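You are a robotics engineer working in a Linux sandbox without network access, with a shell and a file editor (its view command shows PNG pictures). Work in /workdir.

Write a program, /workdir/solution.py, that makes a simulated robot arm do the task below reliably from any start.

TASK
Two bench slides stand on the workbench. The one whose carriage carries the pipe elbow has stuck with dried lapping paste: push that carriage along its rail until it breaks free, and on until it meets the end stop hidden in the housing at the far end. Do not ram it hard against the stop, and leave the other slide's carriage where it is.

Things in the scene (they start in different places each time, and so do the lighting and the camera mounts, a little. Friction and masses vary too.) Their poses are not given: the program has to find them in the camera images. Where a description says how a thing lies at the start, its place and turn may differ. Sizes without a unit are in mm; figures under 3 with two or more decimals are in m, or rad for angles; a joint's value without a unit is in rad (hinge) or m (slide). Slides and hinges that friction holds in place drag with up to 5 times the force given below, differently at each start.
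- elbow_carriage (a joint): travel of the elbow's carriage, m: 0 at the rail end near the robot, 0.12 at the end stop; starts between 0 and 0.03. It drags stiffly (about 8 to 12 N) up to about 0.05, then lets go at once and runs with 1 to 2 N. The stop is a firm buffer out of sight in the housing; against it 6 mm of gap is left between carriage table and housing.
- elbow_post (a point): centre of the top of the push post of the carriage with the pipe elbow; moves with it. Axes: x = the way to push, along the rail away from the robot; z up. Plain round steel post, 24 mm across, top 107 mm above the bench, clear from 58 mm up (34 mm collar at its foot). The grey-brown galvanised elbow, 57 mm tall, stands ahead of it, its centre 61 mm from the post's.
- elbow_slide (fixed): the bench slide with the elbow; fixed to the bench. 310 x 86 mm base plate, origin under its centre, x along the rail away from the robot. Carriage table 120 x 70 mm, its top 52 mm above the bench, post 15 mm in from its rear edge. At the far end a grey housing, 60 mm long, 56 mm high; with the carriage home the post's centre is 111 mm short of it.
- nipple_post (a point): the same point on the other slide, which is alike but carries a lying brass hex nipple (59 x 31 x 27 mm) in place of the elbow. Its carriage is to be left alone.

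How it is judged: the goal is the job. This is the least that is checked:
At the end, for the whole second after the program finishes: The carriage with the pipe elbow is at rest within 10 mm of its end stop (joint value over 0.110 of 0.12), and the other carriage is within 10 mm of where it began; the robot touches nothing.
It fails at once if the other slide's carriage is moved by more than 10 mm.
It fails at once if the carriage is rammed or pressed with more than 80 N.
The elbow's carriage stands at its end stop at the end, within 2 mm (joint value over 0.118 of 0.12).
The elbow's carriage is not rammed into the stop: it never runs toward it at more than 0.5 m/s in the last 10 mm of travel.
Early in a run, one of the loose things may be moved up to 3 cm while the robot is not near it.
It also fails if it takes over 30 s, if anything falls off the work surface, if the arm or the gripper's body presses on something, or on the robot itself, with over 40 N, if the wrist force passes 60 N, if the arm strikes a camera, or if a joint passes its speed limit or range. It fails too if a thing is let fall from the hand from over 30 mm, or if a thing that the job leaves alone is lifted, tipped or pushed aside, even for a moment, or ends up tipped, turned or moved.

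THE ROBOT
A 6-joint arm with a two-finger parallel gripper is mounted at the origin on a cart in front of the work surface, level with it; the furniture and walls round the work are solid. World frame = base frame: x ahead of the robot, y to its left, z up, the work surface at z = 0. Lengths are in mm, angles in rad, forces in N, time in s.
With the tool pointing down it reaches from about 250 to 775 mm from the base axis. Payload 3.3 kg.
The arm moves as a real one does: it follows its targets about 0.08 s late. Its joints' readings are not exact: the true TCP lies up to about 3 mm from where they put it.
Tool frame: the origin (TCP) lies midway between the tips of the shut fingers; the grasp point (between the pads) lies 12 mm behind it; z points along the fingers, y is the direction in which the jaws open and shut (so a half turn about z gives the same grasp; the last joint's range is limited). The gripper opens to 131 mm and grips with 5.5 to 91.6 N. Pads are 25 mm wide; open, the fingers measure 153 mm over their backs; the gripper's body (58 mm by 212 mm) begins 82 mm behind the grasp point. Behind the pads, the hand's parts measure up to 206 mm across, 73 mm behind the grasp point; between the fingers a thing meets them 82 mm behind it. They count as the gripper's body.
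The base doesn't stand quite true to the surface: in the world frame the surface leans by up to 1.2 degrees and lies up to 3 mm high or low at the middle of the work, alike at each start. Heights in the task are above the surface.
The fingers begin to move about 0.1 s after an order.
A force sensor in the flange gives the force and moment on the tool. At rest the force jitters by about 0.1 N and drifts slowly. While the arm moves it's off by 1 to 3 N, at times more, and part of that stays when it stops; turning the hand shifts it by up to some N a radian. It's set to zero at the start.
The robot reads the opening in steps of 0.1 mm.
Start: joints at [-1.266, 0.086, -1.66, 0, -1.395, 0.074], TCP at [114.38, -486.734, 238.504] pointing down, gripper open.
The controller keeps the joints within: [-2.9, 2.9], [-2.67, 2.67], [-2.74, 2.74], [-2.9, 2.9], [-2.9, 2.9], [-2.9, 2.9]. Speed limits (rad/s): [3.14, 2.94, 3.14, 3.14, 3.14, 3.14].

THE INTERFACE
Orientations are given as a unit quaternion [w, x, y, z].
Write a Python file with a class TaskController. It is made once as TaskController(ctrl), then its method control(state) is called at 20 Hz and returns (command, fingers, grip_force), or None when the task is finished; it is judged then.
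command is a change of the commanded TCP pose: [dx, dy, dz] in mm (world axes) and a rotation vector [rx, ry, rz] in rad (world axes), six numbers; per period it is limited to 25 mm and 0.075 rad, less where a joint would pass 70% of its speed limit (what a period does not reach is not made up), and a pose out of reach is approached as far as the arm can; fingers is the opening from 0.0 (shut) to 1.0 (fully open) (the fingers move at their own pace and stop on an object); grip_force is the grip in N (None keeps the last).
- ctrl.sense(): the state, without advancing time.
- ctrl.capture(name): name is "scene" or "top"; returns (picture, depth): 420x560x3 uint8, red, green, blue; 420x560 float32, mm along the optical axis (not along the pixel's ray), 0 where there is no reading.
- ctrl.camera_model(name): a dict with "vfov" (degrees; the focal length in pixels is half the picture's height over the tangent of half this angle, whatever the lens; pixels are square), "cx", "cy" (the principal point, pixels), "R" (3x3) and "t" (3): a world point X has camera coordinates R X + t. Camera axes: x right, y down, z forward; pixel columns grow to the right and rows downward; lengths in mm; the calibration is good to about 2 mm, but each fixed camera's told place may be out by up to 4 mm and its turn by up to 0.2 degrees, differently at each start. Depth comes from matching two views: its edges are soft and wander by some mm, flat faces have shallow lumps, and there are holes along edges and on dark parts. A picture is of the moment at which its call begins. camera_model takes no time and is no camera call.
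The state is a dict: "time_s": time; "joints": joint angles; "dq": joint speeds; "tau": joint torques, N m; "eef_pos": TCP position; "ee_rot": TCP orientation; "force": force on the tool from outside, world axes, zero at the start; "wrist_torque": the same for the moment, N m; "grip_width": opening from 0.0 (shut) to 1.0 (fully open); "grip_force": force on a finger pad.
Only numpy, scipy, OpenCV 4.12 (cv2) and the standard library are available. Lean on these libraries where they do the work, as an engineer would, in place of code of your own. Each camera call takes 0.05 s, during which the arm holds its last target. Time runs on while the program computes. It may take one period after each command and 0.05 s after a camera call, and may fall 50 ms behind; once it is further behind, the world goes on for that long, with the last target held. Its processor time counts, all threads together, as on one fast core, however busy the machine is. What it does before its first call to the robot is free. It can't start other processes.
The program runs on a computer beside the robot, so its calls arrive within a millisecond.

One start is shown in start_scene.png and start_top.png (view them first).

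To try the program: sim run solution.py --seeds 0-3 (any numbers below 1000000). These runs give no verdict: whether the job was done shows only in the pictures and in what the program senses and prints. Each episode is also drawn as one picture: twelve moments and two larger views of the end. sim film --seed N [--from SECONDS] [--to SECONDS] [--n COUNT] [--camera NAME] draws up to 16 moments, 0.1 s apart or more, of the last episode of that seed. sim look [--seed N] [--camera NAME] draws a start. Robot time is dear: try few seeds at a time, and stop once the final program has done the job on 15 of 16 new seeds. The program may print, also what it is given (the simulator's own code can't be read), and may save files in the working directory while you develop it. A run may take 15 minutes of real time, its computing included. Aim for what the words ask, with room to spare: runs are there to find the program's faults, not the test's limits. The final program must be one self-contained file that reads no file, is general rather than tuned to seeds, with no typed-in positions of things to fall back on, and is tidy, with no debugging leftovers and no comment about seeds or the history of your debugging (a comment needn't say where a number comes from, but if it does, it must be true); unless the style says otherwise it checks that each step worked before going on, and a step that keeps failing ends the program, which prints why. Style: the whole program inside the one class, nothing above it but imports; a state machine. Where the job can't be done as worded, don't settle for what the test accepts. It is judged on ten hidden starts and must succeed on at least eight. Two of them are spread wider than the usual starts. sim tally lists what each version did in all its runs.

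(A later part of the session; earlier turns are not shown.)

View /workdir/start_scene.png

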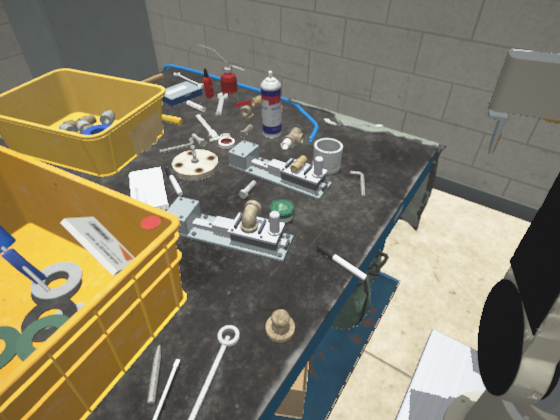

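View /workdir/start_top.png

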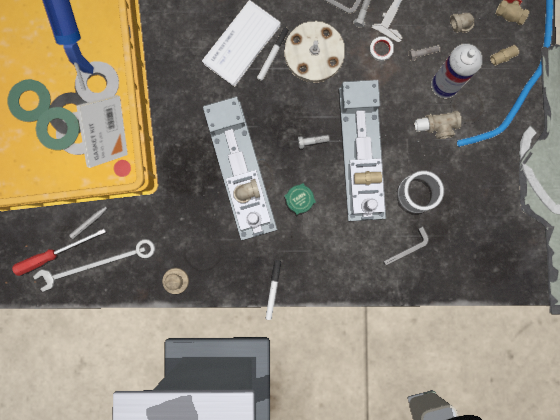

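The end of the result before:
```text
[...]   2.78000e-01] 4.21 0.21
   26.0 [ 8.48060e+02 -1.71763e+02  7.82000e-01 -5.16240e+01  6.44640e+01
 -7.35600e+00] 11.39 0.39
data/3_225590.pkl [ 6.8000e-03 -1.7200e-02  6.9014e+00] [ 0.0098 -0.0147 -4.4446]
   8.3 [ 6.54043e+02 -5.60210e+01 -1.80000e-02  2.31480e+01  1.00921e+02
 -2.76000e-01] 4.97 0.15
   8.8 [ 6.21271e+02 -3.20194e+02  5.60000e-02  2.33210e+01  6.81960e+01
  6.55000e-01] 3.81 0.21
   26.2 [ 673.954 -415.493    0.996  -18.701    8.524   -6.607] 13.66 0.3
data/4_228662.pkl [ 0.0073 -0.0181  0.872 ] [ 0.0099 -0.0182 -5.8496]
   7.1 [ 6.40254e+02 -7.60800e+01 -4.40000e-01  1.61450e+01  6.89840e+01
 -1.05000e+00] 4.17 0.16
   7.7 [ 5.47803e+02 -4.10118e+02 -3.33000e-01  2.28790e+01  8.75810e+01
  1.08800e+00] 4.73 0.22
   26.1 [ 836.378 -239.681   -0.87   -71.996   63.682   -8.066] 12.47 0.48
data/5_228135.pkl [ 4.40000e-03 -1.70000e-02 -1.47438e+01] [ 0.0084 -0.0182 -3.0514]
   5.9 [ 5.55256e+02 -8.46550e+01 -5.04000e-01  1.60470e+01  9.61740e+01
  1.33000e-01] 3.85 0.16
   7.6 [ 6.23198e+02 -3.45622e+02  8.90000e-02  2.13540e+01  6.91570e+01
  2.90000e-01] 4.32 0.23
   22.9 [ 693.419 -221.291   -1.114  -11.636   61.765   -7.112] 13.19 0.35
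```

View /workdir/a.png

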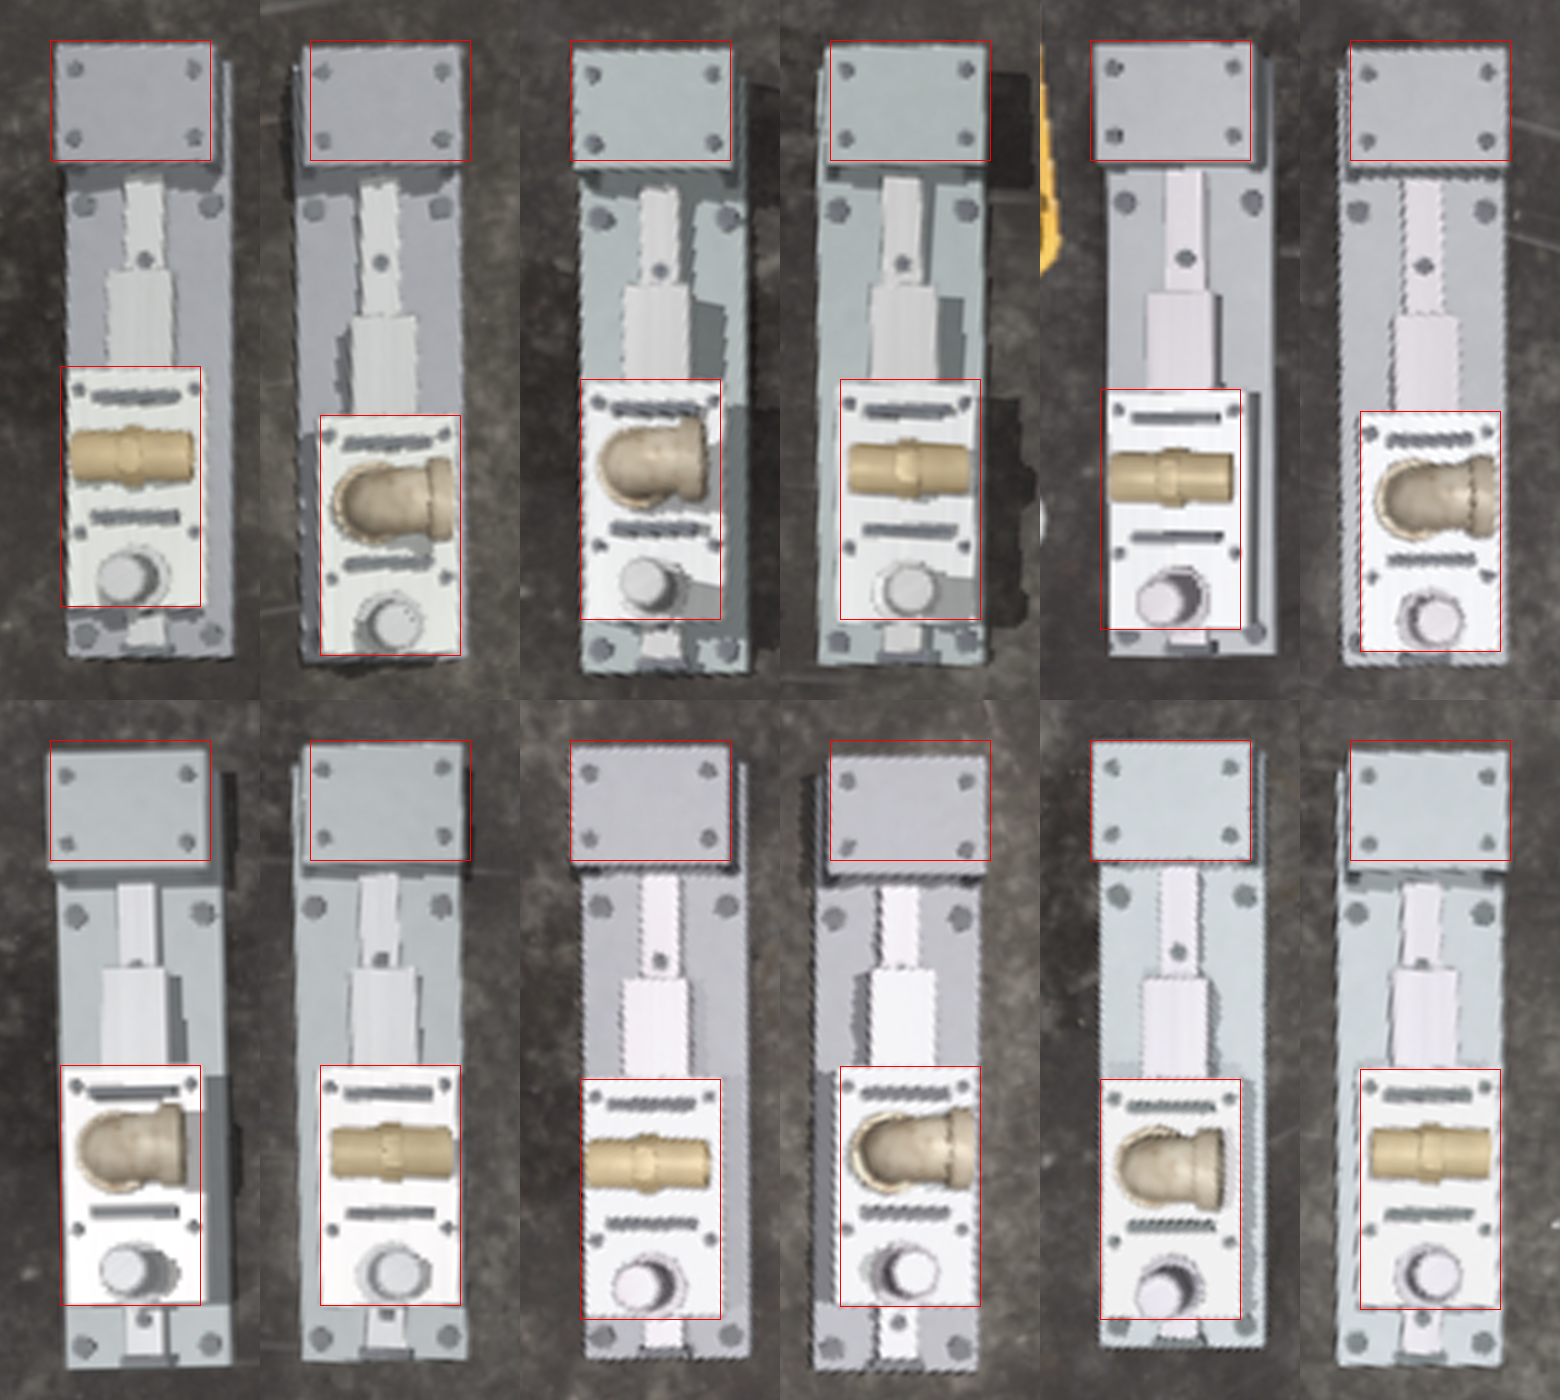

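```bash
cd /workdir; cat > solution.py <<'E'
import cv2
import numpy as np
from scipy import ndimage, optimize, special
from scipy.spatial.transform import Rotation


class TaskController:
    """Pushes the elbow's carriage to its end stop with the back of the shut fingers.

    States: look -> transit -> descend -> touch -> break_free -> run_home
            -> release -> lift -> withdraw -> look (again, as a check) -> finished.
    A step that fails backs out through release, and the job is tried afresh.

    Units are mm, rad, N and s. A slide is described by [x, y, yaw, travel]; its own
    frame has x along the rail, y to the left and z up from the bench.
    """

    PERIOD = 0.05

    # The slide.
    STROKE = 120.0
    POST_START = -136.0         # x of the post at zero travel
    POST_RADIUS = 12.0
    FREE_TRAVEL = 70.0          # safely past the stuck stretch
    LOAD_SPLIT = 82.0           # the elbow stands higher than this, the nipple lower

    # Vision.
    SEARCH_LOW = (250.0, -700.0)
    SEARCH_HIGH = (950.0, 500.0)
    CELL = 4.0
    FRAMES = 4
    MAX_MISFIT = 16.0           # rms height error of something taken for a slide
    HOME_TOLERANCE = 4.0        # how well the camera can confirm the travel

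    # Motion.
    FINGER_BACK = 11.0          # from the TCP to the back of a shut finger
    STANDOFF = 16.0
    PUSH_HEIGHT = 84.0
    CLEAR_HEIGHT = 160.0

    # Forces.
    TOUCH_FORCE = 4.0
    BUMP_FORCE = 10.0
    SEAT_FORCE = 15.0           # on top of the running drag
    PUSH_FORCE = 56.0
    ABORT_FORCE = 58.5

    MAX_TRIES = 3
    LAST_RETRY_TIME = 17.0
    PUSH_DEADLINE = 24.5

    def __init__(self, ctrl):
        self.ctrl = ctrl
        self.camera = ctrl.camera_model("top")
        self.sensed = ctrl.sense()
        self.view_position = np.array(self.sensed["eef_pos"])
        self.focal = self.bench = self.slide = None
        self.origin = self.axes = None
        self.force_zero = np.zeros(3)
        self.travel_zero = 0.0
        self.seated = False
        self.failures = 0
        self.enter(self.look)

    # ------------------------------------------------------------ state machine

    def control(self, state):
        self.sensed = state
        command = self.state()
        if self.state == self.finished:
            return None
        return (np.zeros(6) if command is None else command), 0.0, 60.0

    def enter(self, state):
        self.state = state
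        self.entered = self.sensed["time_s"]
        self.steps = None
        self.samples = []

    def elapsed(self):
        return self.sensed["time_s"] - self.entered

    def fail(self, reason, recovery):
        print(f"{self.state.__name__} failed: {reason}")
        self.failures += 1
        self.enter(recovery)

    def finish(self, message):
        print(message)
        self.enter(self.finished)

    # ------------------------------------------------------------------- states

    def look(self):
        """Finds the elbow's slide and decides whether there is still work to do."""
        slide = self.locate_elbow_slide()
        if slide is not None and self.seated:
            if abs(slide[3] - self.STROKE) < self.HOME_TOLERANCE:
                return self.finish(f"Done: stop felt, carriage seen at {slide[3]:.1f} mm.")
            self.seated = False
            self.fail(f"the carriage is seen at {slide[3]:.1f} mm, not home", self.look)
        if self.failures >= self.MAX_TRIES:
            return self.finish("Giving up: too many failed steps.")
        if slide is None:
            return self.fail("no slide with an elbow is in view", self.look)
        if self.sensed["time_s"] > self.LAST_RETRY_TIME:
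            return self.finish("Giving up: no time is left for another try.")
        self.slide = slide
        self.origin, self.axes = self.slide_frame(slide)
        return self.enter(self.transit)

    def transit(self):
        """Brings the hand over the spot behind the post, jaws in line with the rail."""
        if self.steps is None:
            self.plan(self.behind_post(self.CLEAR_HEIGHT), 300.0, self.turn_to_rail())
        if self.steps:
            return self.steps.pop(0)
        if self.failures >= self.MAX_TRIES:
            return self.finish("Giving up: the hand cannot be placed behind the post.")
        if (not self.arrived() or np.linalg.norm(self.turn_to_rail()) > 0.03
                or self.sensed["grip_width"] > 0.02):
            return self.fail("the hand is not in place and shut", self.transit)
        return self.enter(self.descend)

    def descend(self):
        if self.steps is None:
            self.force_zero = np.array(self.sensed["force"])
            self.plan(self.behind_post(self.PUSH_HEIGHT), 60.0)
        if np.linalg.norm(self.contact_force()) > self.BUMP_FORCE:
            return self.fail("the fingers met something on the way down", self.lift)
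        if self.steps:
            return self.steps.pop(0)
        if not self.arrived():
            return self.fail("the spot behind the post was not reached", self.lift)
        self.force_zero = np.array(self.sensed["force"])
        return self.enter(self.touch)

    def touch(self):
        """Creeps up to the post; the contact ties the TCP's place to the travel."""
        along = self.tcp_on_slide()[0]
        if -self.contact_force()[0] > self.TOUCH_FORCE:
            self.travel_zero = along - self.slide[3]
            return self.enter(self.break_free)
        if along > self.POST_START + self.slide[3] or self.elapsed() > 5.0:
            return self.fail("the post was not felt", self.release)
        return np.r_[self.axes[:, 0] * 12.0 * self.PERIOD, np.zeros(3)]

    def break_free(self):
        """Pushes through the stuck stretch, slowing as the force nears its ceiling."""
        if self.travel() > self.FREE_TRAVEL:
            return self.enter(self.run_home)
        margin = self.PUSH_FORCE - np.linalg.norm(self.contact_force())
        return self.push(np.clip(0.6 * margin, -5.0, 20.0))

    def run_home(self):
        """Runs on, slowly at the last, until the force rises above the running drag."""
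        resistance = -self.contact_force()[0]
        self.samples.append(resistance)
        remaining = self.STROKE - self.travel()
        if resistance > np.median(self.samples) + self.SEAT_FORCE:
            if remaining > 10.0:
                return self.fail(f"blocked {remaining:.0f} mm short of the stop", self.release)
            self.seated = True
            return self.enter(self.release)
        if remaining < -15.0:
            return self.fail("the end stop was not felt", self.release)
        return self.push(np.clip(2.0 * (remaining - 5.0), 6.0, 35.0))

    def release(self):
        if self.steps is None:
            self.plan(self.sensed["eef_pos"] - 12.0 * self.axes[:, 0], 20.0)
        if self.steps:
            return self.steps.pop(0)
        if np.linalg.norm(self.contact_force()) > self.BUMP_FORCE:
            return self.finish("Giving up: the fingers are still loaded after backing off.")
        return self.enter(self.lift)

    def lift(self):
        if self.steps is None:
            rise = self.CLEAR_HEIGHT - self.tcp_on_slide()[2]
            self.plan(self.sensed["eef_pos"] + rise * self.axes[:, 2], 150.0)
        if self.steps:
            return self.steps.pop(0)
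        if not self.arrived(15.0):
            return self.finish("Giving up: the hand did not rise clear of the slide.")
        return self.enter(self.withdraw)

    def withdraw(self):
        """Returns to where the arm began, out of the top camera's way."""
        if self.steps is None:
            self.plan(self.view_position, 350.0, [0.0, 0.0, self.swing_to(self.view_position)])
        if self.steps:
            return self.steps.pop(0)
        if not self.arrived(80.0):
            return self.fail("the arm did not get back to its start", self.look)
        return self.enter(self.look)

    def finished(self):
        return None

    # ------------------------------------------------------------------- motion

    def plan(self, goal, mean_speed, turn=(0.0, 0.0, 0.0)):
        """Queues a smooth straight move, followed by a pause for the arm to settle."""
        shift = goal - self.sensed["eef_pos"]
        duration = max(np.linalg.norm(shift) / mean_speed, np.linalg.norm(turn) / 0.9, 0.4)
        share = (1.0 - np.cos(np.linspace(0.0, np.pi, int(duration / self.PERIOD) + 2))) / 2.0
        self.goal = goal
        self.steps = list(np.outer(np.r_[np.diff(share), np.zeros(5)], np.r_[shift, turn]))

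    def arrived(self, tolerance=3.0):
        return np.linalg.norm(self.goal - self.sensed["eef_pos"]) < tolerance

    def push(self, speed):
        """One step along the rail, giving way to sideways and vertical forces."""
        force = self.contact_force()
        if np.linalg.norm(force) > self.ABORT_FORCE:
            return self.fail("the force is too near the wrist's limit", self.release)
        if self.sensed["time_s"] > self.PUSH_DEADLINE:
            return self.fail(f"out of time at {self.travel():.0f} mm", self.release)
        velocity = np.r_[speed, np.clip(0.1 * force[1:], -1.0, 1.0)]
        return np.r_[self.axes @ velocity * self.PERIOD, np.zeros(3)]

    def swing_to(self, goal):
        """The angle about the robot's base from the TCP to a goal."""
        here = self.sensed["eef_pos"]
        return np.arctan2(goal[1], goal[0]) - np.arctan2(here[1], here[0])

    def turn_to_rail(self):
        """The turn that lines the jaws up with the rail with least work for the last joint."""
        jaws = Rotation.from_quat(np.roll(self.sensed["ee_rot"], -1)).as_matrix()[:, 1]
        swing = self.swing_to(self.behind_post(0.0))
        twist = self.slide[2] - np.arctan2(jaws[1], jaws[0]) - swing
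        return np.array([0.0, 0.0, swing + (twist + np.pi / 2) % np.pi - np.pi / 2])

    def behind_post(self, height):
        gap = self.POST_RADIUS + self.FINGER_BACK + self.STANDOFF
        return self.origin + self.axes @ [self.POST_START + self.slide[3] - gap, 0.0, height]

    def tcp_on_slide(self):
        return (self.sensed["eef_pos"] - self.origin) @ self.axes

    def travel(self):
        return self.tcp_on_slide()[0] - self.travel_zero

    def contact_force(self):
        return (self.sensed["force"] - self.force_zero) @ self.axes

    # ------------------------------------------------------------------- vision

    def locate_elbow_slide(self):
        """The slide with the taller load, or None if the picture leaves that in doubt."""
        grey, points = self.photograph()
        points = self.level(points)
        fits = [self.fit_heights(points, guess) for guess in self.find_slides(points)]
        if not fits:
            return None
        fits.sort(key=lambda fit: -fit[1])
        slide, load = fits[0]
        needed = fits[1][1] + 8.0 if len(fits) > 1 else self.LOAD_SPLIT
        return self.fit_outline(grey, slide) if load > needed else None

    def photograph(self):
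        """A grey picture and the world points in the search area, averaged over frames."""
        pictures, depths = map(np.array, zip(*(self.ctrl.capture("top") for _ in range(self.FRAMES))))
        grey = pictures.mean(axis=(0, 3))
        camera = self.camera
        self.focal = grey.shape[0] / 2.0 / np.tan(np.radians(camera["vfov"]) / 2.0)
        readings = (depths > 0).sum(axis=0)
        row, column = np.nonzero(readings)
        depth = depths.sum(axis=0)[row, column] / readings[row, column]
        rays = np.c_[column - camera["cx"], row - camera["cy"], np.full(len(row), self.focal)]
        points = (rays * (depth / self.focal)[:, None] - camera["t"]) @ camera["R"]
        inside = (points[:, :2] > self.SEARCH_LOW) & (points[:, :2] < self.SEARCH_HIGH)
        return grey, points[inside.all(axis=1)]

    def level(self, points):
        """Fits the bench, cancels the depth's scale error and makes z a height above the bench."""
        sample = points[::20]
        on_bench = np.abs(sample[:, 2]) < 35.0
        middle = sample[on_bench, :2].mean(axis=0)
        design = np.c_[sample[:, :2] - middle, np.ones(len(sample))]
        for tolerance in (15.0, 10.0, 6.0, 4.0, 4.0, 4.0):
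            plane = np.linalg.lstsq(design[on_bench], sample[on_bench, 2], rcond=None)[0]
            on_bench = np.abs(design @ plane - sample[:, 2]) < tolerance
        self.bench = middle, plane[:2]
        lens = -self.camera["R"].T @ self.camera["t"]
        points = lens + (points - lens) * lens[2] / (lens[2] - plane[2])
        points[:, 2] -= (points[:, :2] - middle) @ plane[:2]
        return points

    def find_slides(self, points):
        """Rough poses of up to two slides, by matching templates to the height map."""
        edges = [np.arange(low, high + 1.0, self.CELL)
                 for low, high in zip(self.SEARCH_LOW, self.SEARCH_HIGH)]
        count = np.histogram2d(*points[:, :2].T, edges)[0]
        heights = np.histogram2d(*points[:, :2].T, edges, weights=points[:, 2])[0]
        nearest = ndimage.distance_transform_edt(count == 0, return_indices=True)[1]
        heights = (heights / np.maximum(count, 1))[tuple(nearest)]
        half = int(180.0 / self.CELL)
        heights = np.pad(np.clip(heights, 0.0, 120.0), half).astype(np.float32)

        grid = np.moveaxis(np.mgrid[-half:half + 1, -half:half + 1], 0, -1) * self.CELL
        travels = (15.0,) if self.slide is None else (15.0, 45.0, 80.0, 115.0)
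        shapes = [(yaw, travel) for yaw in np.radians(np.arange(-66, 67, 6)) for travel in travels]
        misfit = []
        for yaw, travel in shapes:
            along, across = self.to_slide(grid, (0.0, 0.0, yaw))
            mask = np.float32((np.abs(along) < 165.0) & (np.abs(across) < 55.0))
            template = np.float32(self.model_height(along, across, travel, self.LOAD_SPLIT, 4.0))
            misfit.append(cv2.matchTemplate(heights, template, cv2.TM_SQDIFF, mask=mask) / mask.sum())
        misfit = np.array(misfit)

        centres = (np.moveaxis(np.indices(count.shape), 0, -1) + 0.5) * self.CELL + self.SEARCH_LOW
        slides = []
        while len(slides) < 2 and misfit.min() < self.MAX_MISFIT ** 2:
            shape, i, j = np.unravel_index(misfit.argmin(), misfit.shape)
            slides.append(np.r_[centres[i, j], shapes[shape]])
            along, across = self.to_slide(centres, slides[-1])
            misfit[:, (np.abs(along) < 250.0) & (np.abs(across) < 86.0)] = np.inf
        return slides

    def fit_heights(self, points, guess):
        """Refines a slide against the depth; also returns the height of its load."""
        along, across = self.to_slide(points, guess)
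        near = points[(np.abs(along) < 170.0) & (np.abs(across) < 55.0)]

        def residual(fit):
            return self.model_height(*self.to_slide(near, fit), fit[3], fit[4], 2.5) + fit[5] - near[:, 2]

        fit = optimize.least_squares(residual, np.r_[guess, self.LOAD_SPLIT, 0.0], loss="soft_l1",
                                     f_scale=4.0, x_scale=[1, 1, 0.01, 1, 1, 1], max_nfev=40).x
        return fit[:4], fit[4]

    def fit_outline(self, grey, guess):
        """Refines a slide on the picture, where the housing's and table's edges are sharper."""
        def outline(centre, length, width, height, grow):
            spread, end = np.linspace(-0.45, 0.45, 20), np.full(20, 0.5)
            along = np.r_[end, -end, spread, spread] * (length + grow) + centre
            across = np.r_[spread, spread, end, -end] * (width + grow)
            return np.c_[along, across, np.full(80, height)]

        def brightness(slide, grow):
            origin, axes = self.slide_frame(slide)
            rims = np.r_[outline(125.0, 60.0, 80.0, 56.0, grow),
                         outline(self.POST_START + slide[3] + 45.0, 120.0, 70.0, 52.0, grow)]
            seen = (origin + rims @ axes.T) @ self.camera["R"].T + self.camera["t"]
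            pixels = self.focal * seen[:, 1::-1] / seen[:, 2:] + [self.camera["cy"], self.camera["cx"]]
            return ndimage.map_coordinates(grey, pixels.T, order=1, mode="nearest")

        def adjusted(change):
            housing, table, sideways, skew = change
            shift = self.slide_frame(guess)[1][:2, :2] @ [housing, sideways]
            return guess + np.r_[shift, skew / 120.0, table - housing]

        def cost(change):
            slide = adjusted(change)
            return np.mean(brightness(slide, 3.0) - brightness(slide, -3.0))

        change = np.zeros(4)
        for axis in np.eye(4):
            change = min((change + step * axis for step in np.arange(-10.0, 11.0)), key=cost)
        options = {"initial_simplex": np.r_[[change], change + np.eye(4)], "xatol": 0.05, "fatol": 0.05}
        return adjusted(optimize.minimize(cost, change, method="Nelder-Mead", options=options).x)

    def model_height(self, along, across, travel, load, softness):
        """A slide's height above the bench, with edges as soft as the depth camera's."""
        def box(centre, length, width):
            return (special.expit((length / 2 - np.abs(along - centre)) / softness)
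                    * special.expit((width / 2 - np.abs(across)) / softness))

        post = self.POST_START + travel
        post_disc = special.expit((self.POST_RADIUS - np.hypot(along - post, across)) / softness)
        height = np.zeros_like(along)
        for cover, top in ((box(0, 310, 86), 10),           # base plate
                           (box(-25, 250, 20), 25),         # rail
                           (box(125, 60, 80), 56),          # housing
                           (box(post + 130, 50, 32), 42),   # tongue that enters the housing
                           (box(post + 45, 120, 70), 52),   # carriage table
                           (box(post + 61, 36, 56), load),  # elbow or nipple
                           (post_disc, 107)):
            height += (top - height) * cover
        return height

    def slide_frame(self, slide):
        """A slide's origin and axes (as columns) in the world, leaning with the bench."""
        middle, slope = self.bench
        axes = Rotation.from_rotvec([slope[1], -slope[0], 0.0]) * Rotation.from_rotvec([0.0, 0.0, slide[2]])
        return np.r_[slide[:2], (slide[:2] - middle) @ slope], axes.as_matrix()

    @staticmethod
    def to_slide(points, slide):
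        dx, dy = points[..., 0] - slide[0], points[..., 1] - slide[1]
        cos, sin = np.cos(slide[2]), np.sin(slide[2])
        return cos * dx + sin * dy, cos * dy - sin * dx
E
cat > off.py <<'E'
import pickle,glob,numpy as np,cv2,time,itertools,sys
from solution import TaskController as T
class C:
    def __init__(s,d): s.d=d;s.i=itertools.cycle(d['top'])
    def capture(s,n): return next(s.i)
    def camera_model(s,n): return s.d['top_m']
    def sense(s): return s.d['state']
rows=[]
for f in sorted(glob.glob(sys.argv[1])):
    d=pickle.load(open(f,'rb'));t=T(C(d));m=d['top_m']
    if 'end' in f: t.slide=0
    t0=time.process_time();x=t.locate_elbow_slide();print(f,x.round(3),time.process_time()-t0)
    o,A=t.slide_frame(x);a,b=np.mgrid[175:-175:-.5,65:-65:-.5];c=(o+np.dstack([a,b,0*a+54])@A.T)@m['R'].T+m['t']
    o=cv2.remap(d['top'][0][0][...,::-1].copy(),(c[...,:2]/c[...,2:]*t.focal+[m['cx'],m['cy']]).astype('f4'),None,cv2.INTER_CUBIC)
    pt=lambda a,b:(int((65-b)*2),int((175-a)*2));p=-136+x[3]
    cv2.rectangle(o,pt(95,40),pt(155,-40),(0,0,255));cv2.rectangle(o,pt(p-15,35),pt(p+105,-35),(0,0,255));rows.append(o)
cv2.imwrite('a.png',np.hstack(rows))
E
cat > logtail.py <<'E'

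import pickle
_Base=TaskController
class TaskController(_Base):
    def __init__(s,c):
        s.log=[];s.extra={};super().__init__(c);s.id=int(abs(s.camera['t'][0])*1000)
    def control(s,st):
        name=s.state.__name__
        r=super().control(st)
        if s.axes is not None:
            s.log.append((name,st['time_s'],*s.tcp_on_slide(),*s.contact_force(),s.travel(),st['grip_width'],*((r[0][:3]@s.axes) if r else (0,0,0))))
        if s.state.__name__!=name:
            s.extra.setdefault('ev',[]).append('%s@%.1f'%(s.state.__name__,st['time_s']))
            if s.state.__name__=='touch': s.extra['scene']=s.ctrl.capture('scene');s.extra['j']=st['joints'].round(2)
        if r is None:
            print(s.id,np.round(s.slide,2),'tz %.1f'%s.travel_zero,s.extra.get('j'),' '.join(s.extra['ev']))
            pickle.dump(dict(s.extra,log=s.log,state=st,top_m=s.camera,top=[s.ctrl.capture('top') for _ in range(4)]),open('logs/end_%d.pkl'%s.id,'wb'))
        return r
E
cat > plot.py <<'E'
import pickle,glob,os,sys,numpy as np,cv2
fs=sorted(glob.glob('logs/*.pkl'),key=os.path.getmtime)[-int(sys.argv[1]):]
for f in fs:
    d=pickle.load(open(f,'rb'));print(f)
    for l in [l for l in d['log'] if l[0] in('descend','touch','break_free','run_home','release')][::int(sys.argv[2])]: print('%-10s'%l[0],' '.join('%7.2f'%v for v in l[1:11]))
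cv2.imwrite('b.png',cv2.resize(d['scene'][0][40:300,140:460,::-1],None,fx=4,fy=4,interpolation=cv2.INTER_CUBIC))
E
mkdir -p logs; python3 off.py 'data/*.pkl'
```

View /workdir/a.png

```text
data/0_233243.pkl [ 5.82369e+02 -3.39339e+02 -1.60000e-01  8.64000e-01] 0.709617585
data/1_219784.pkl [ 6.70295e+02 -4.68950e+01  1.80000e-01  1.96340e+01] 0.7959346970000001
data/2_227806.pkl [ 6.41330e+02 -3.00121e+02  2.90000e-01  3.24400e+00] 0.7458362570000001
data/3_225590.pkl [ 6.50358e+02 -5.69420e+01 -1.00000e-03  2.86620e+01] 0.683921743
data/4_228662.pkl [ 5.4216e+02 -4.0744e+02 -3.3600e-01  3.0881e+01] 0.7198785269999997
data/5_228135.pkl [ 5.55618e+02 -8.56350e+01 -5.08000e-01  1.62760e+01] 0.7570411220000004
```

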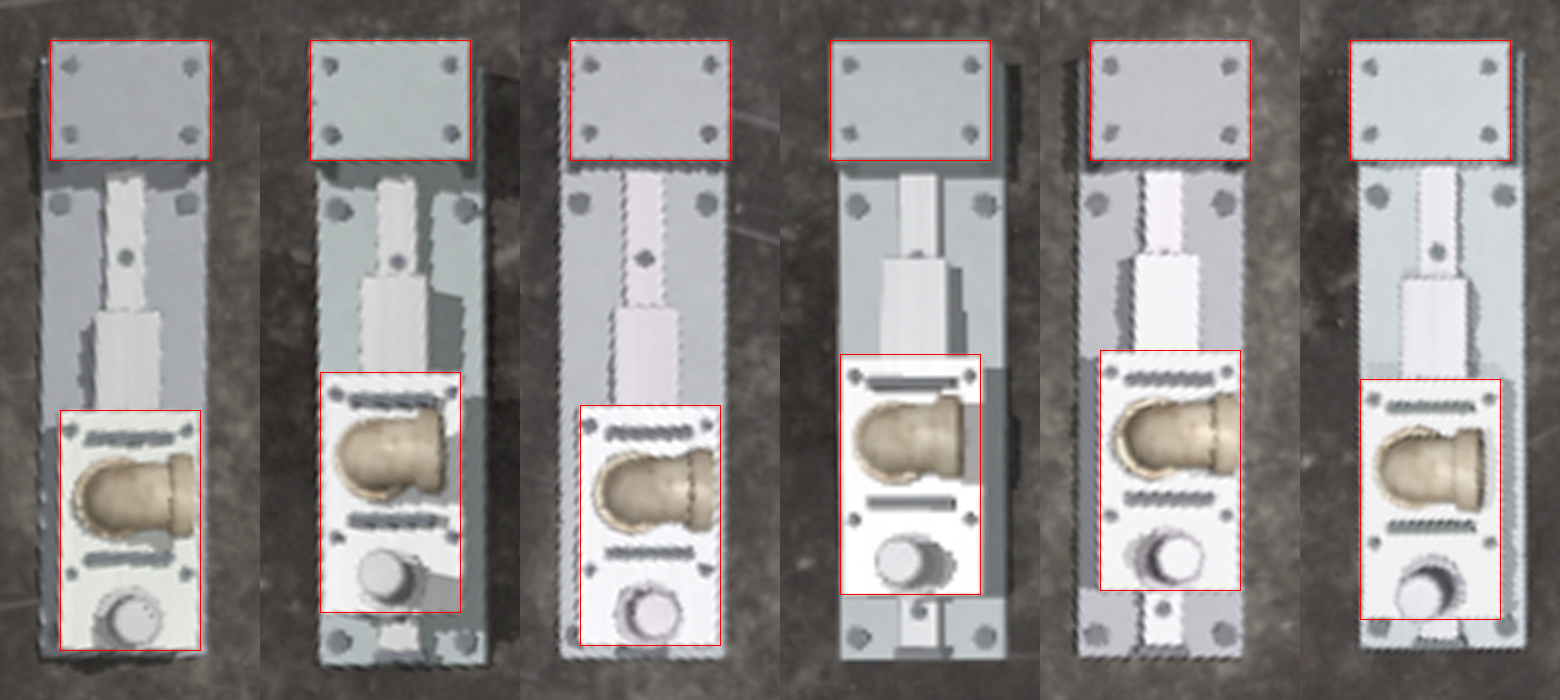

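```bash
cd /workdir; cat solution.py logtail.py > logged.py; sim run logged.py --seeds 0; python3 plot.py 1 2; ls pics
```

View /workdir/b.png

```text
seed 0: ran (17.64 s, 0.94 s of it while the program computed)
  peaks (forces smoothed over 0.04 s; joint_speed as a share of its limit): {'wrist_N': 22.55, 'joint_speed': 0.41}
  printed:
    Done: stop felt, carriage seen at 120.4 mm.
    225590 [650.36 -56.94  -0.    28.66] tz -163.0 [-0.04  0.24 -1.84  0.   -1.06  1.54] transit@0.0 descend@2.8 touch@4.4 break_free@5.5 run_home@7.7 release@11.3 lift@12.2 withdraw@13.0 look@15.2 finished@15.3
seed 0 drawn, picture: /workdir/pics/film_7_0.png
1 run
logs/end_225590.pkl
descend       2.83 -147.22   -0.07  160.61    0.00    0.00    0.00 -147.22    0.00    0.00
descend       2.92 -146.47   -0.11  160.79    0.60   -0.10    0.15 -146.47    0.00    0.02
descend       3.02 -145.41   -0.12  159.74   -0.07   -0.31    0.67 -145.41    0.00    0.03
descend       3.12 -143.41   -0.16  157.19    0.56    0.15    0.51 -143.41    0.00    0.04
descend       3.23 -143.76   -0.03  150.80    0.25   -0.80    1.08 -143.76    0.00    0.05
descend       3.33 -144.97    0.17  142.22    0.81   -0.73    0.08 -144.97    0.00    0.05
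descend       3.42 -145.50    0.35  133.11   -0.30   -0.09    0.61 -145.50    0.00    0.05
descend       3.52 -145.62    0.51  123.78    0.72    0.22   -0.41 -145.62    0.00    0.05
descend       3.62 -145.63    0.67  114.47   -0.26   -0.35   -0.83 -145.63    0.00    0.05
descend       3.73 -145.66    0.79  105.60   -0.66    0.04    0.09 -145.66    0.00    0.04
descend       3.83 -145.66    0.56   97.74    0.74   -0.15    0.17 -145.66    0.00    0.03
descend       3.92 -145.65    0.26   91.32   -0.30    0.43   -0.36 -145.65    0.00    0.02
descend       4.03 -145.61    0.06   86.70   -0.10    0.75    0.05 -145.61    0.00    0.01
descend       4.12 -145.57   -0.04   84.17    0.23   -0.33   -0.16 -145.57    0.00    0.00
descend       4.22 -145.50   -0.11   83.66    0.47    0.05    0.44 -145.50    0.00    0.00
descend       4.33 -145.50   -0.11   83.65    0.22    0.21   -0.01 -145.50    0.00    0.00
touch         4.47 -145.49   -0.11   83.66   -0.07    0.28   -0.17 -145.49    0.00    0.60
touch         4.58 -145.52   -0.11   83.60   -0.06    0.05   -0.02 -145.52    0.00    0.60
touch         4.67 -145.87   -0.09   82.61   -0.69   -0.19   -0.59 -145.87    0.00    0.60
touch         4.78 -144.54   -0.12   82.29   -0.79   -0.63   -0.17 -144.54    0.00    0.60
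touch         4.88 -141.94   -0.23   82.95   -0.44   -0.55   -0.34 -141.94    0.00    0.60
touch         4.97 -139.85   -0.32   83.40   -0.55   -0.39   -0.64 -139.85    0.00    0.60
touch         5.08 -138.20   -0.38   83.56   -0.10   -0.55   -0.59 -138.20    0.00    0.60
touch         5.17 -137.34   -0.40   83.67   -0.96   -0.77   -0.28 -137.34    0.00    0.60
touch         5.28 -136.34   -0.44   83.72   -0.67   -0.56   -0.22 -136.34    0.00    0.60
touch         5.38 -135.26   -0.48   83.75   -0.62    0.17   -0.21 -135.26    0.00    0.60
touch         5.47 -134.32   -0.51   83.74   -2.95   -0.05    0.25 -134.32    0.00    0.60
break_free    5.58 -134.21   -0.52   83.64   -6.73    0.40    4.55   28.75    0.00    1.00
break_free    5.67 -134.04   -0.52   83.65   -8.46    0.59    5.95   28.92    0.00    1.00
break_free    5.78 -132.56   -0.54   83.67   -9.22    1.49    6.05   30.41    0.00    1.00
break_free    5.88 -130.51   -0.61   83.68   -9.50    3.08    6.40   32.45    0.00    1.00
break_free    5.97 -128.46   -0.65   83.69   -8.61    4.33    5.63   34.51    0.00    1.00
break_free    6.08 -126.44   -0.69   83.68   -9.04    6.31    4.82   36.53    0.00    1.00
break_free    6.17 -124.47   -0.75   83.70   -9.61    7.21    5.09   38.50    0.00    1.00
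break_free    6.28 -122.58   -0.81   83.68   -9.60    7.43    4.50   40.39    0.00    1.00
break_free    6.38 -120.64   -0.82   83.68   -8.64    7.69    4.09   42.32    0.00    1.00
break_free    6.47 -118.68   -0.81   83.69   -9.31    8.42    4.70   44.28    0.00    1.00
break_free    6.58 -116.70   -0.74   83.71   -9.13    6.50    3.82   46.26    0.00    1.00
break_free    6.67 -114.73   -0.75   83.71   -8.59    6.36    3.66   48.23    0.00    1.00
break_free    6.78 -112.20   -0.84   83.68   -6.15    4.02   -0.58   50.76    0.00    1.00
break_free    6.88 -109.73   -0.93   83.68   -4.97    3.96    0.13   53.24    0.00    1.00
break_free    6.97 -107.84   -1.02   83.67   -5.34    4.20    0.35   55.12    0.00    1.00
break_free    7.08 -105.82   -0.99   83.68   -5.28    3.90    0.15   57.14    0.00    1.00
break_free    7.17 -103.80   -0.96   83.68   -5.45    3.78    0.09   59.16    0.00    1.00
break_free    7.28 -101.83   -0.96   83.68   -4.97    3.23   -0.52   61.14    0.00    1.00
break_free    7.38  -99.83   -0.94   83.67   -4.69    3.08   -0.10   63.14    0.00    1.00
break_free    7.47  -97.82   -0.95   83.67   -4.98    3.03   -0.28   65.14    0.00    1.00
break_free    7.58  -95.80   -0.94   83.67   -4.84    3.20   -0.37   67.16    0.00    1.00
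break_free    7.67  -93.81   -0.92   83.67   -5.41    2.90   -0.17   69.16    0.00    1.00
run_home      7.78  -91.82   -0.92   83.68   -4.76    3.01    0.01   71.15    0.00    1.75
run_home      7.88  -90.37   -0.91   83.67   -5.43    2.95   -0.22   72.60    0.00    1.75
run_home      7.97  -87.22   -0.90   83.71   -5.85    2.19   -0.66   75.75    0.00    1.75
run_home      8.07  -83.42   -0.90   83.66   -4.96    3.15   -0.09   79.54    0.00    1.75
run_home      8.18  -79.86   -0.90   83.66   -5.57    2.68    0.21   83.11    0.00    1.75
run_home      8.28  -76.36   -0.91   83.67   -5.13    2.30    0.10   86.60    0.00    1.75
run_home      8.38  -72.87   -0.89   83.67   -5.45    1.62   -0.23   90.09    0.00    1.75
run_home      8.47  -69.37   -0.89   83.67   -5.47    1.93    0.39   93.59    0.00    1.75
run_home      8.57  -65.87   -0.88   83.66   -5.23    1.93   -0.43   97.09    0.00    1.75
run_home      8.68  -62.38   -0.88   83.65   -5.20    1.72   -0.31  100.59    0.00    1.44
run_home      8.78  -59.08   -0.87   83.65   -3.96    2.01    0.19  103.88    0.00    1.11
run_home      8.88  -56.48   -0.89   83.65   -5.21    1.96   -0.09  106.49    0.00    0.85
run_home      8.97  -54.55   -0.90   83.65   -5.12    1.14    0.71  108.41    0.00    0.66
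run_home      9.07  -53.06   -0.87   83.66   -5.42    1.14    0.35  109.90    0.00    0.51
run_home      9.18  -51.65   -0.69   83.72   -5.13   -1.95   -1.16  111.32    0.00    0.37
run_home      9.28  -50.57   -0.65   83.77   -5.03   -3.13   -1.98  112.39    0.00    0.30
run_home      9.38  -49.93   -0.64   83.73   -4.80   -3.43   -2.22  113.03    0.00    0.30
run_home      9.47  -49.34   -0.66   83.74   -4.87   -3.47   -2.34  113.62    0.00    0.30
run_home      9.57  -48.72   -0.67   83.75   -4.98   -3.19   -2.47  114.24    0.00    0.30
run_home      9.68  -48.12   -0.67   83.74   -5.18   -3.41   -1.97  114.85    0.00    0.30
run_home      9.78  -47.52   -0.70   83.72   -5.21   -2.88   -2.02  115.44    0.00    0.30
run_home      9.88  -46.88   -0.71   83.73   -5.13   -2.32   -1.90  116.08    0.00    0.30
run_home      9.97  -46.24   -0.69   83.74   -5.56   -2.76   -1.87  116.72    0.00    0.30
run_home     10.07  -45.59   -0.66   83.72   -5.38   -3.45   -1.94  117.37    0.00    0.30
run_home     10.18  -44.97   -0.68   83.73   -4.89   -3.10   -1.91  118.00    0.00    0.30
run_home     10.28  -44.37   -0.69   83.71   -5.11   -3.35   -1.85  118.60    0.00    0.30
run_home     10.38  -43.75   -0.69   83.72   -4.96   -2.80   -1.72  119.21    0.00    0.30
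run_home     10.47  -43.14   -0.72   83.71   -4.85   -2.38   -1.67  119.83    0.00    0.30
run_home     10.57  -42.53   -0.73   83.71   -5.29   -2.12   -1.52  120.44    0.00    0.30
run_home     10.68  -42.14   -0.66   83.68   -6.62   -3.80   -0.77  120.83    0.00    0.30
run_home     10.78  -42.09   -0.65   83.67   -9.04   -4.08    0.82  120.88    0.00    0.30
run_home     10.88  -42.07   -0.68   83.63  -11.23   -4.15    2.47  120.90    0.00    0.30
run_home     10.97  -42.03   -0.68   83.63  -13.38   -4.44    3.81  120.93    0.00    0.30
run_home     11.07  -42.01   -0.70   83.63  -15.80   -3.51    4.82  120.96    0.00    0.30
run_home     11.18  -42.00   -0.71   83.63  -18.12   -3.45    6.14  120.96    0.00    0.30
run_home     11.28  -41.97   -0.71   83.64  -20.37   -3.30    7.54  120.99    0.00    0.00
release      11.38  -41.97   -0.71   83.63  -21.31   -3.50    8.55  120.99    0.00   -0.60
release      11.47  -41.96   -0.71   83.65  -21.13   -3.24    8.49  121.00    0.00   -1.24
release      11.57  -42.19   -0.69   83.53  -10.17   -3.15    7.77  120.77    0.00   -1.55
release      11.68  -42.39   -0.65   83.56   -2.26   -2.35    1.16  120.58    0.00   -1.45
release      11.78  -44.23   -0.35   83.53    0.05   -0.43    0.03  118.74    0.00   -0.95
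release      11.88  -47.54   -0.03   83.74   -0.61   -0.60   -0.64  115.43    0.00   -0.20
release      11.97  -48.99    0.11   84.23    0.08   -0.52   -0.52  113.98    0.00    0.00
release      12.07  -48.92    0.16   84.47    0.15   -0.01   -0.40  114.04    0.00    0.00
release      12.18  -48.81    0.15   84.48    0.12   -0.39   -0.46  114.16    0.00    0.00
film_7_0.png
look_1.png
look_2.png
look_3.png
look_4.png
```

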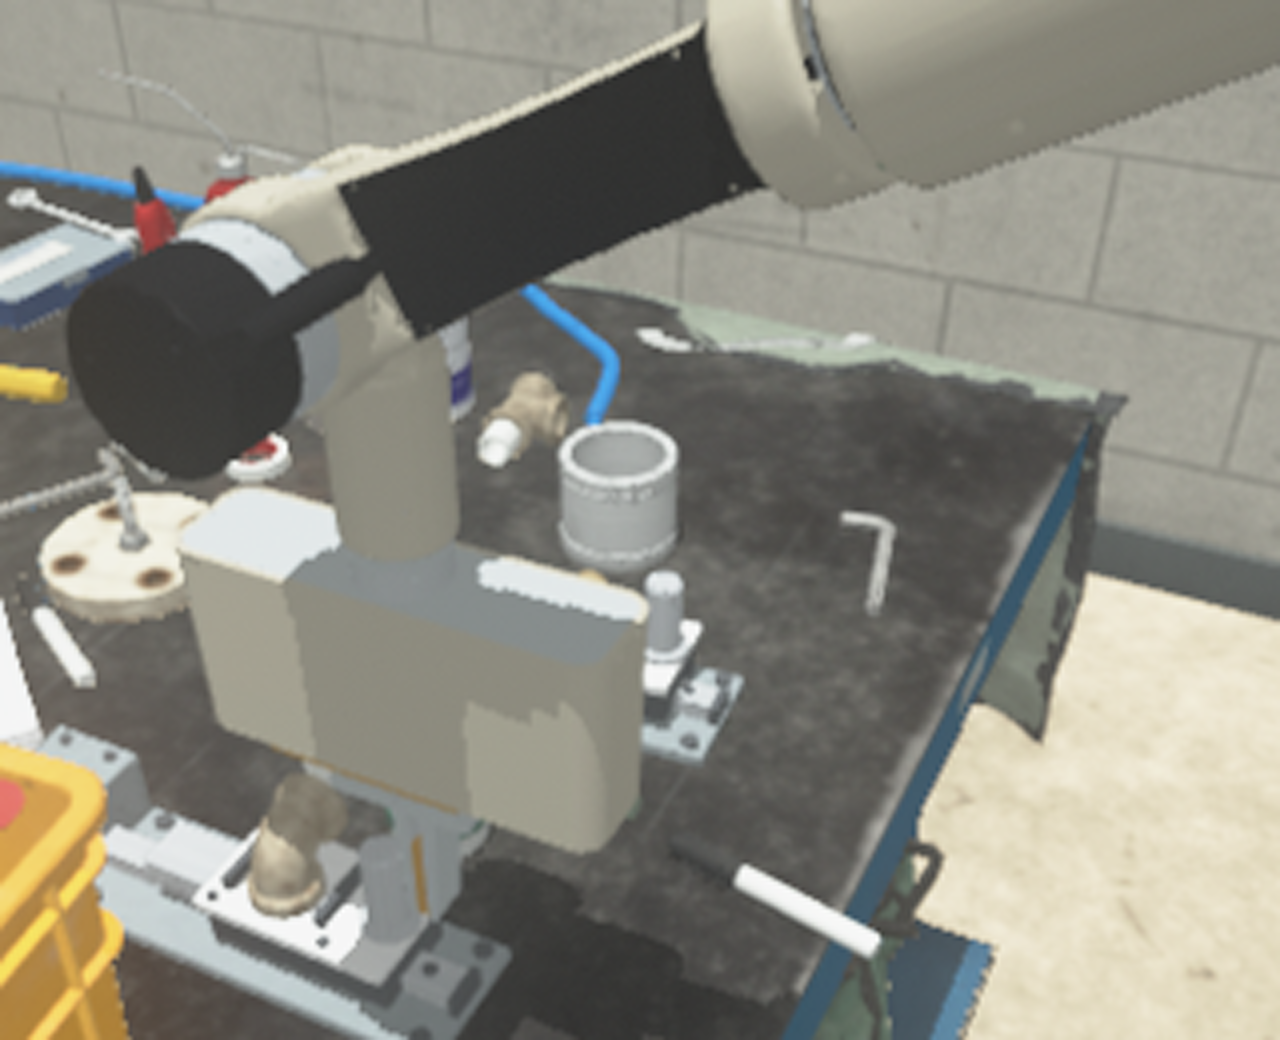

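View /workdir/pics/film_7_0.png

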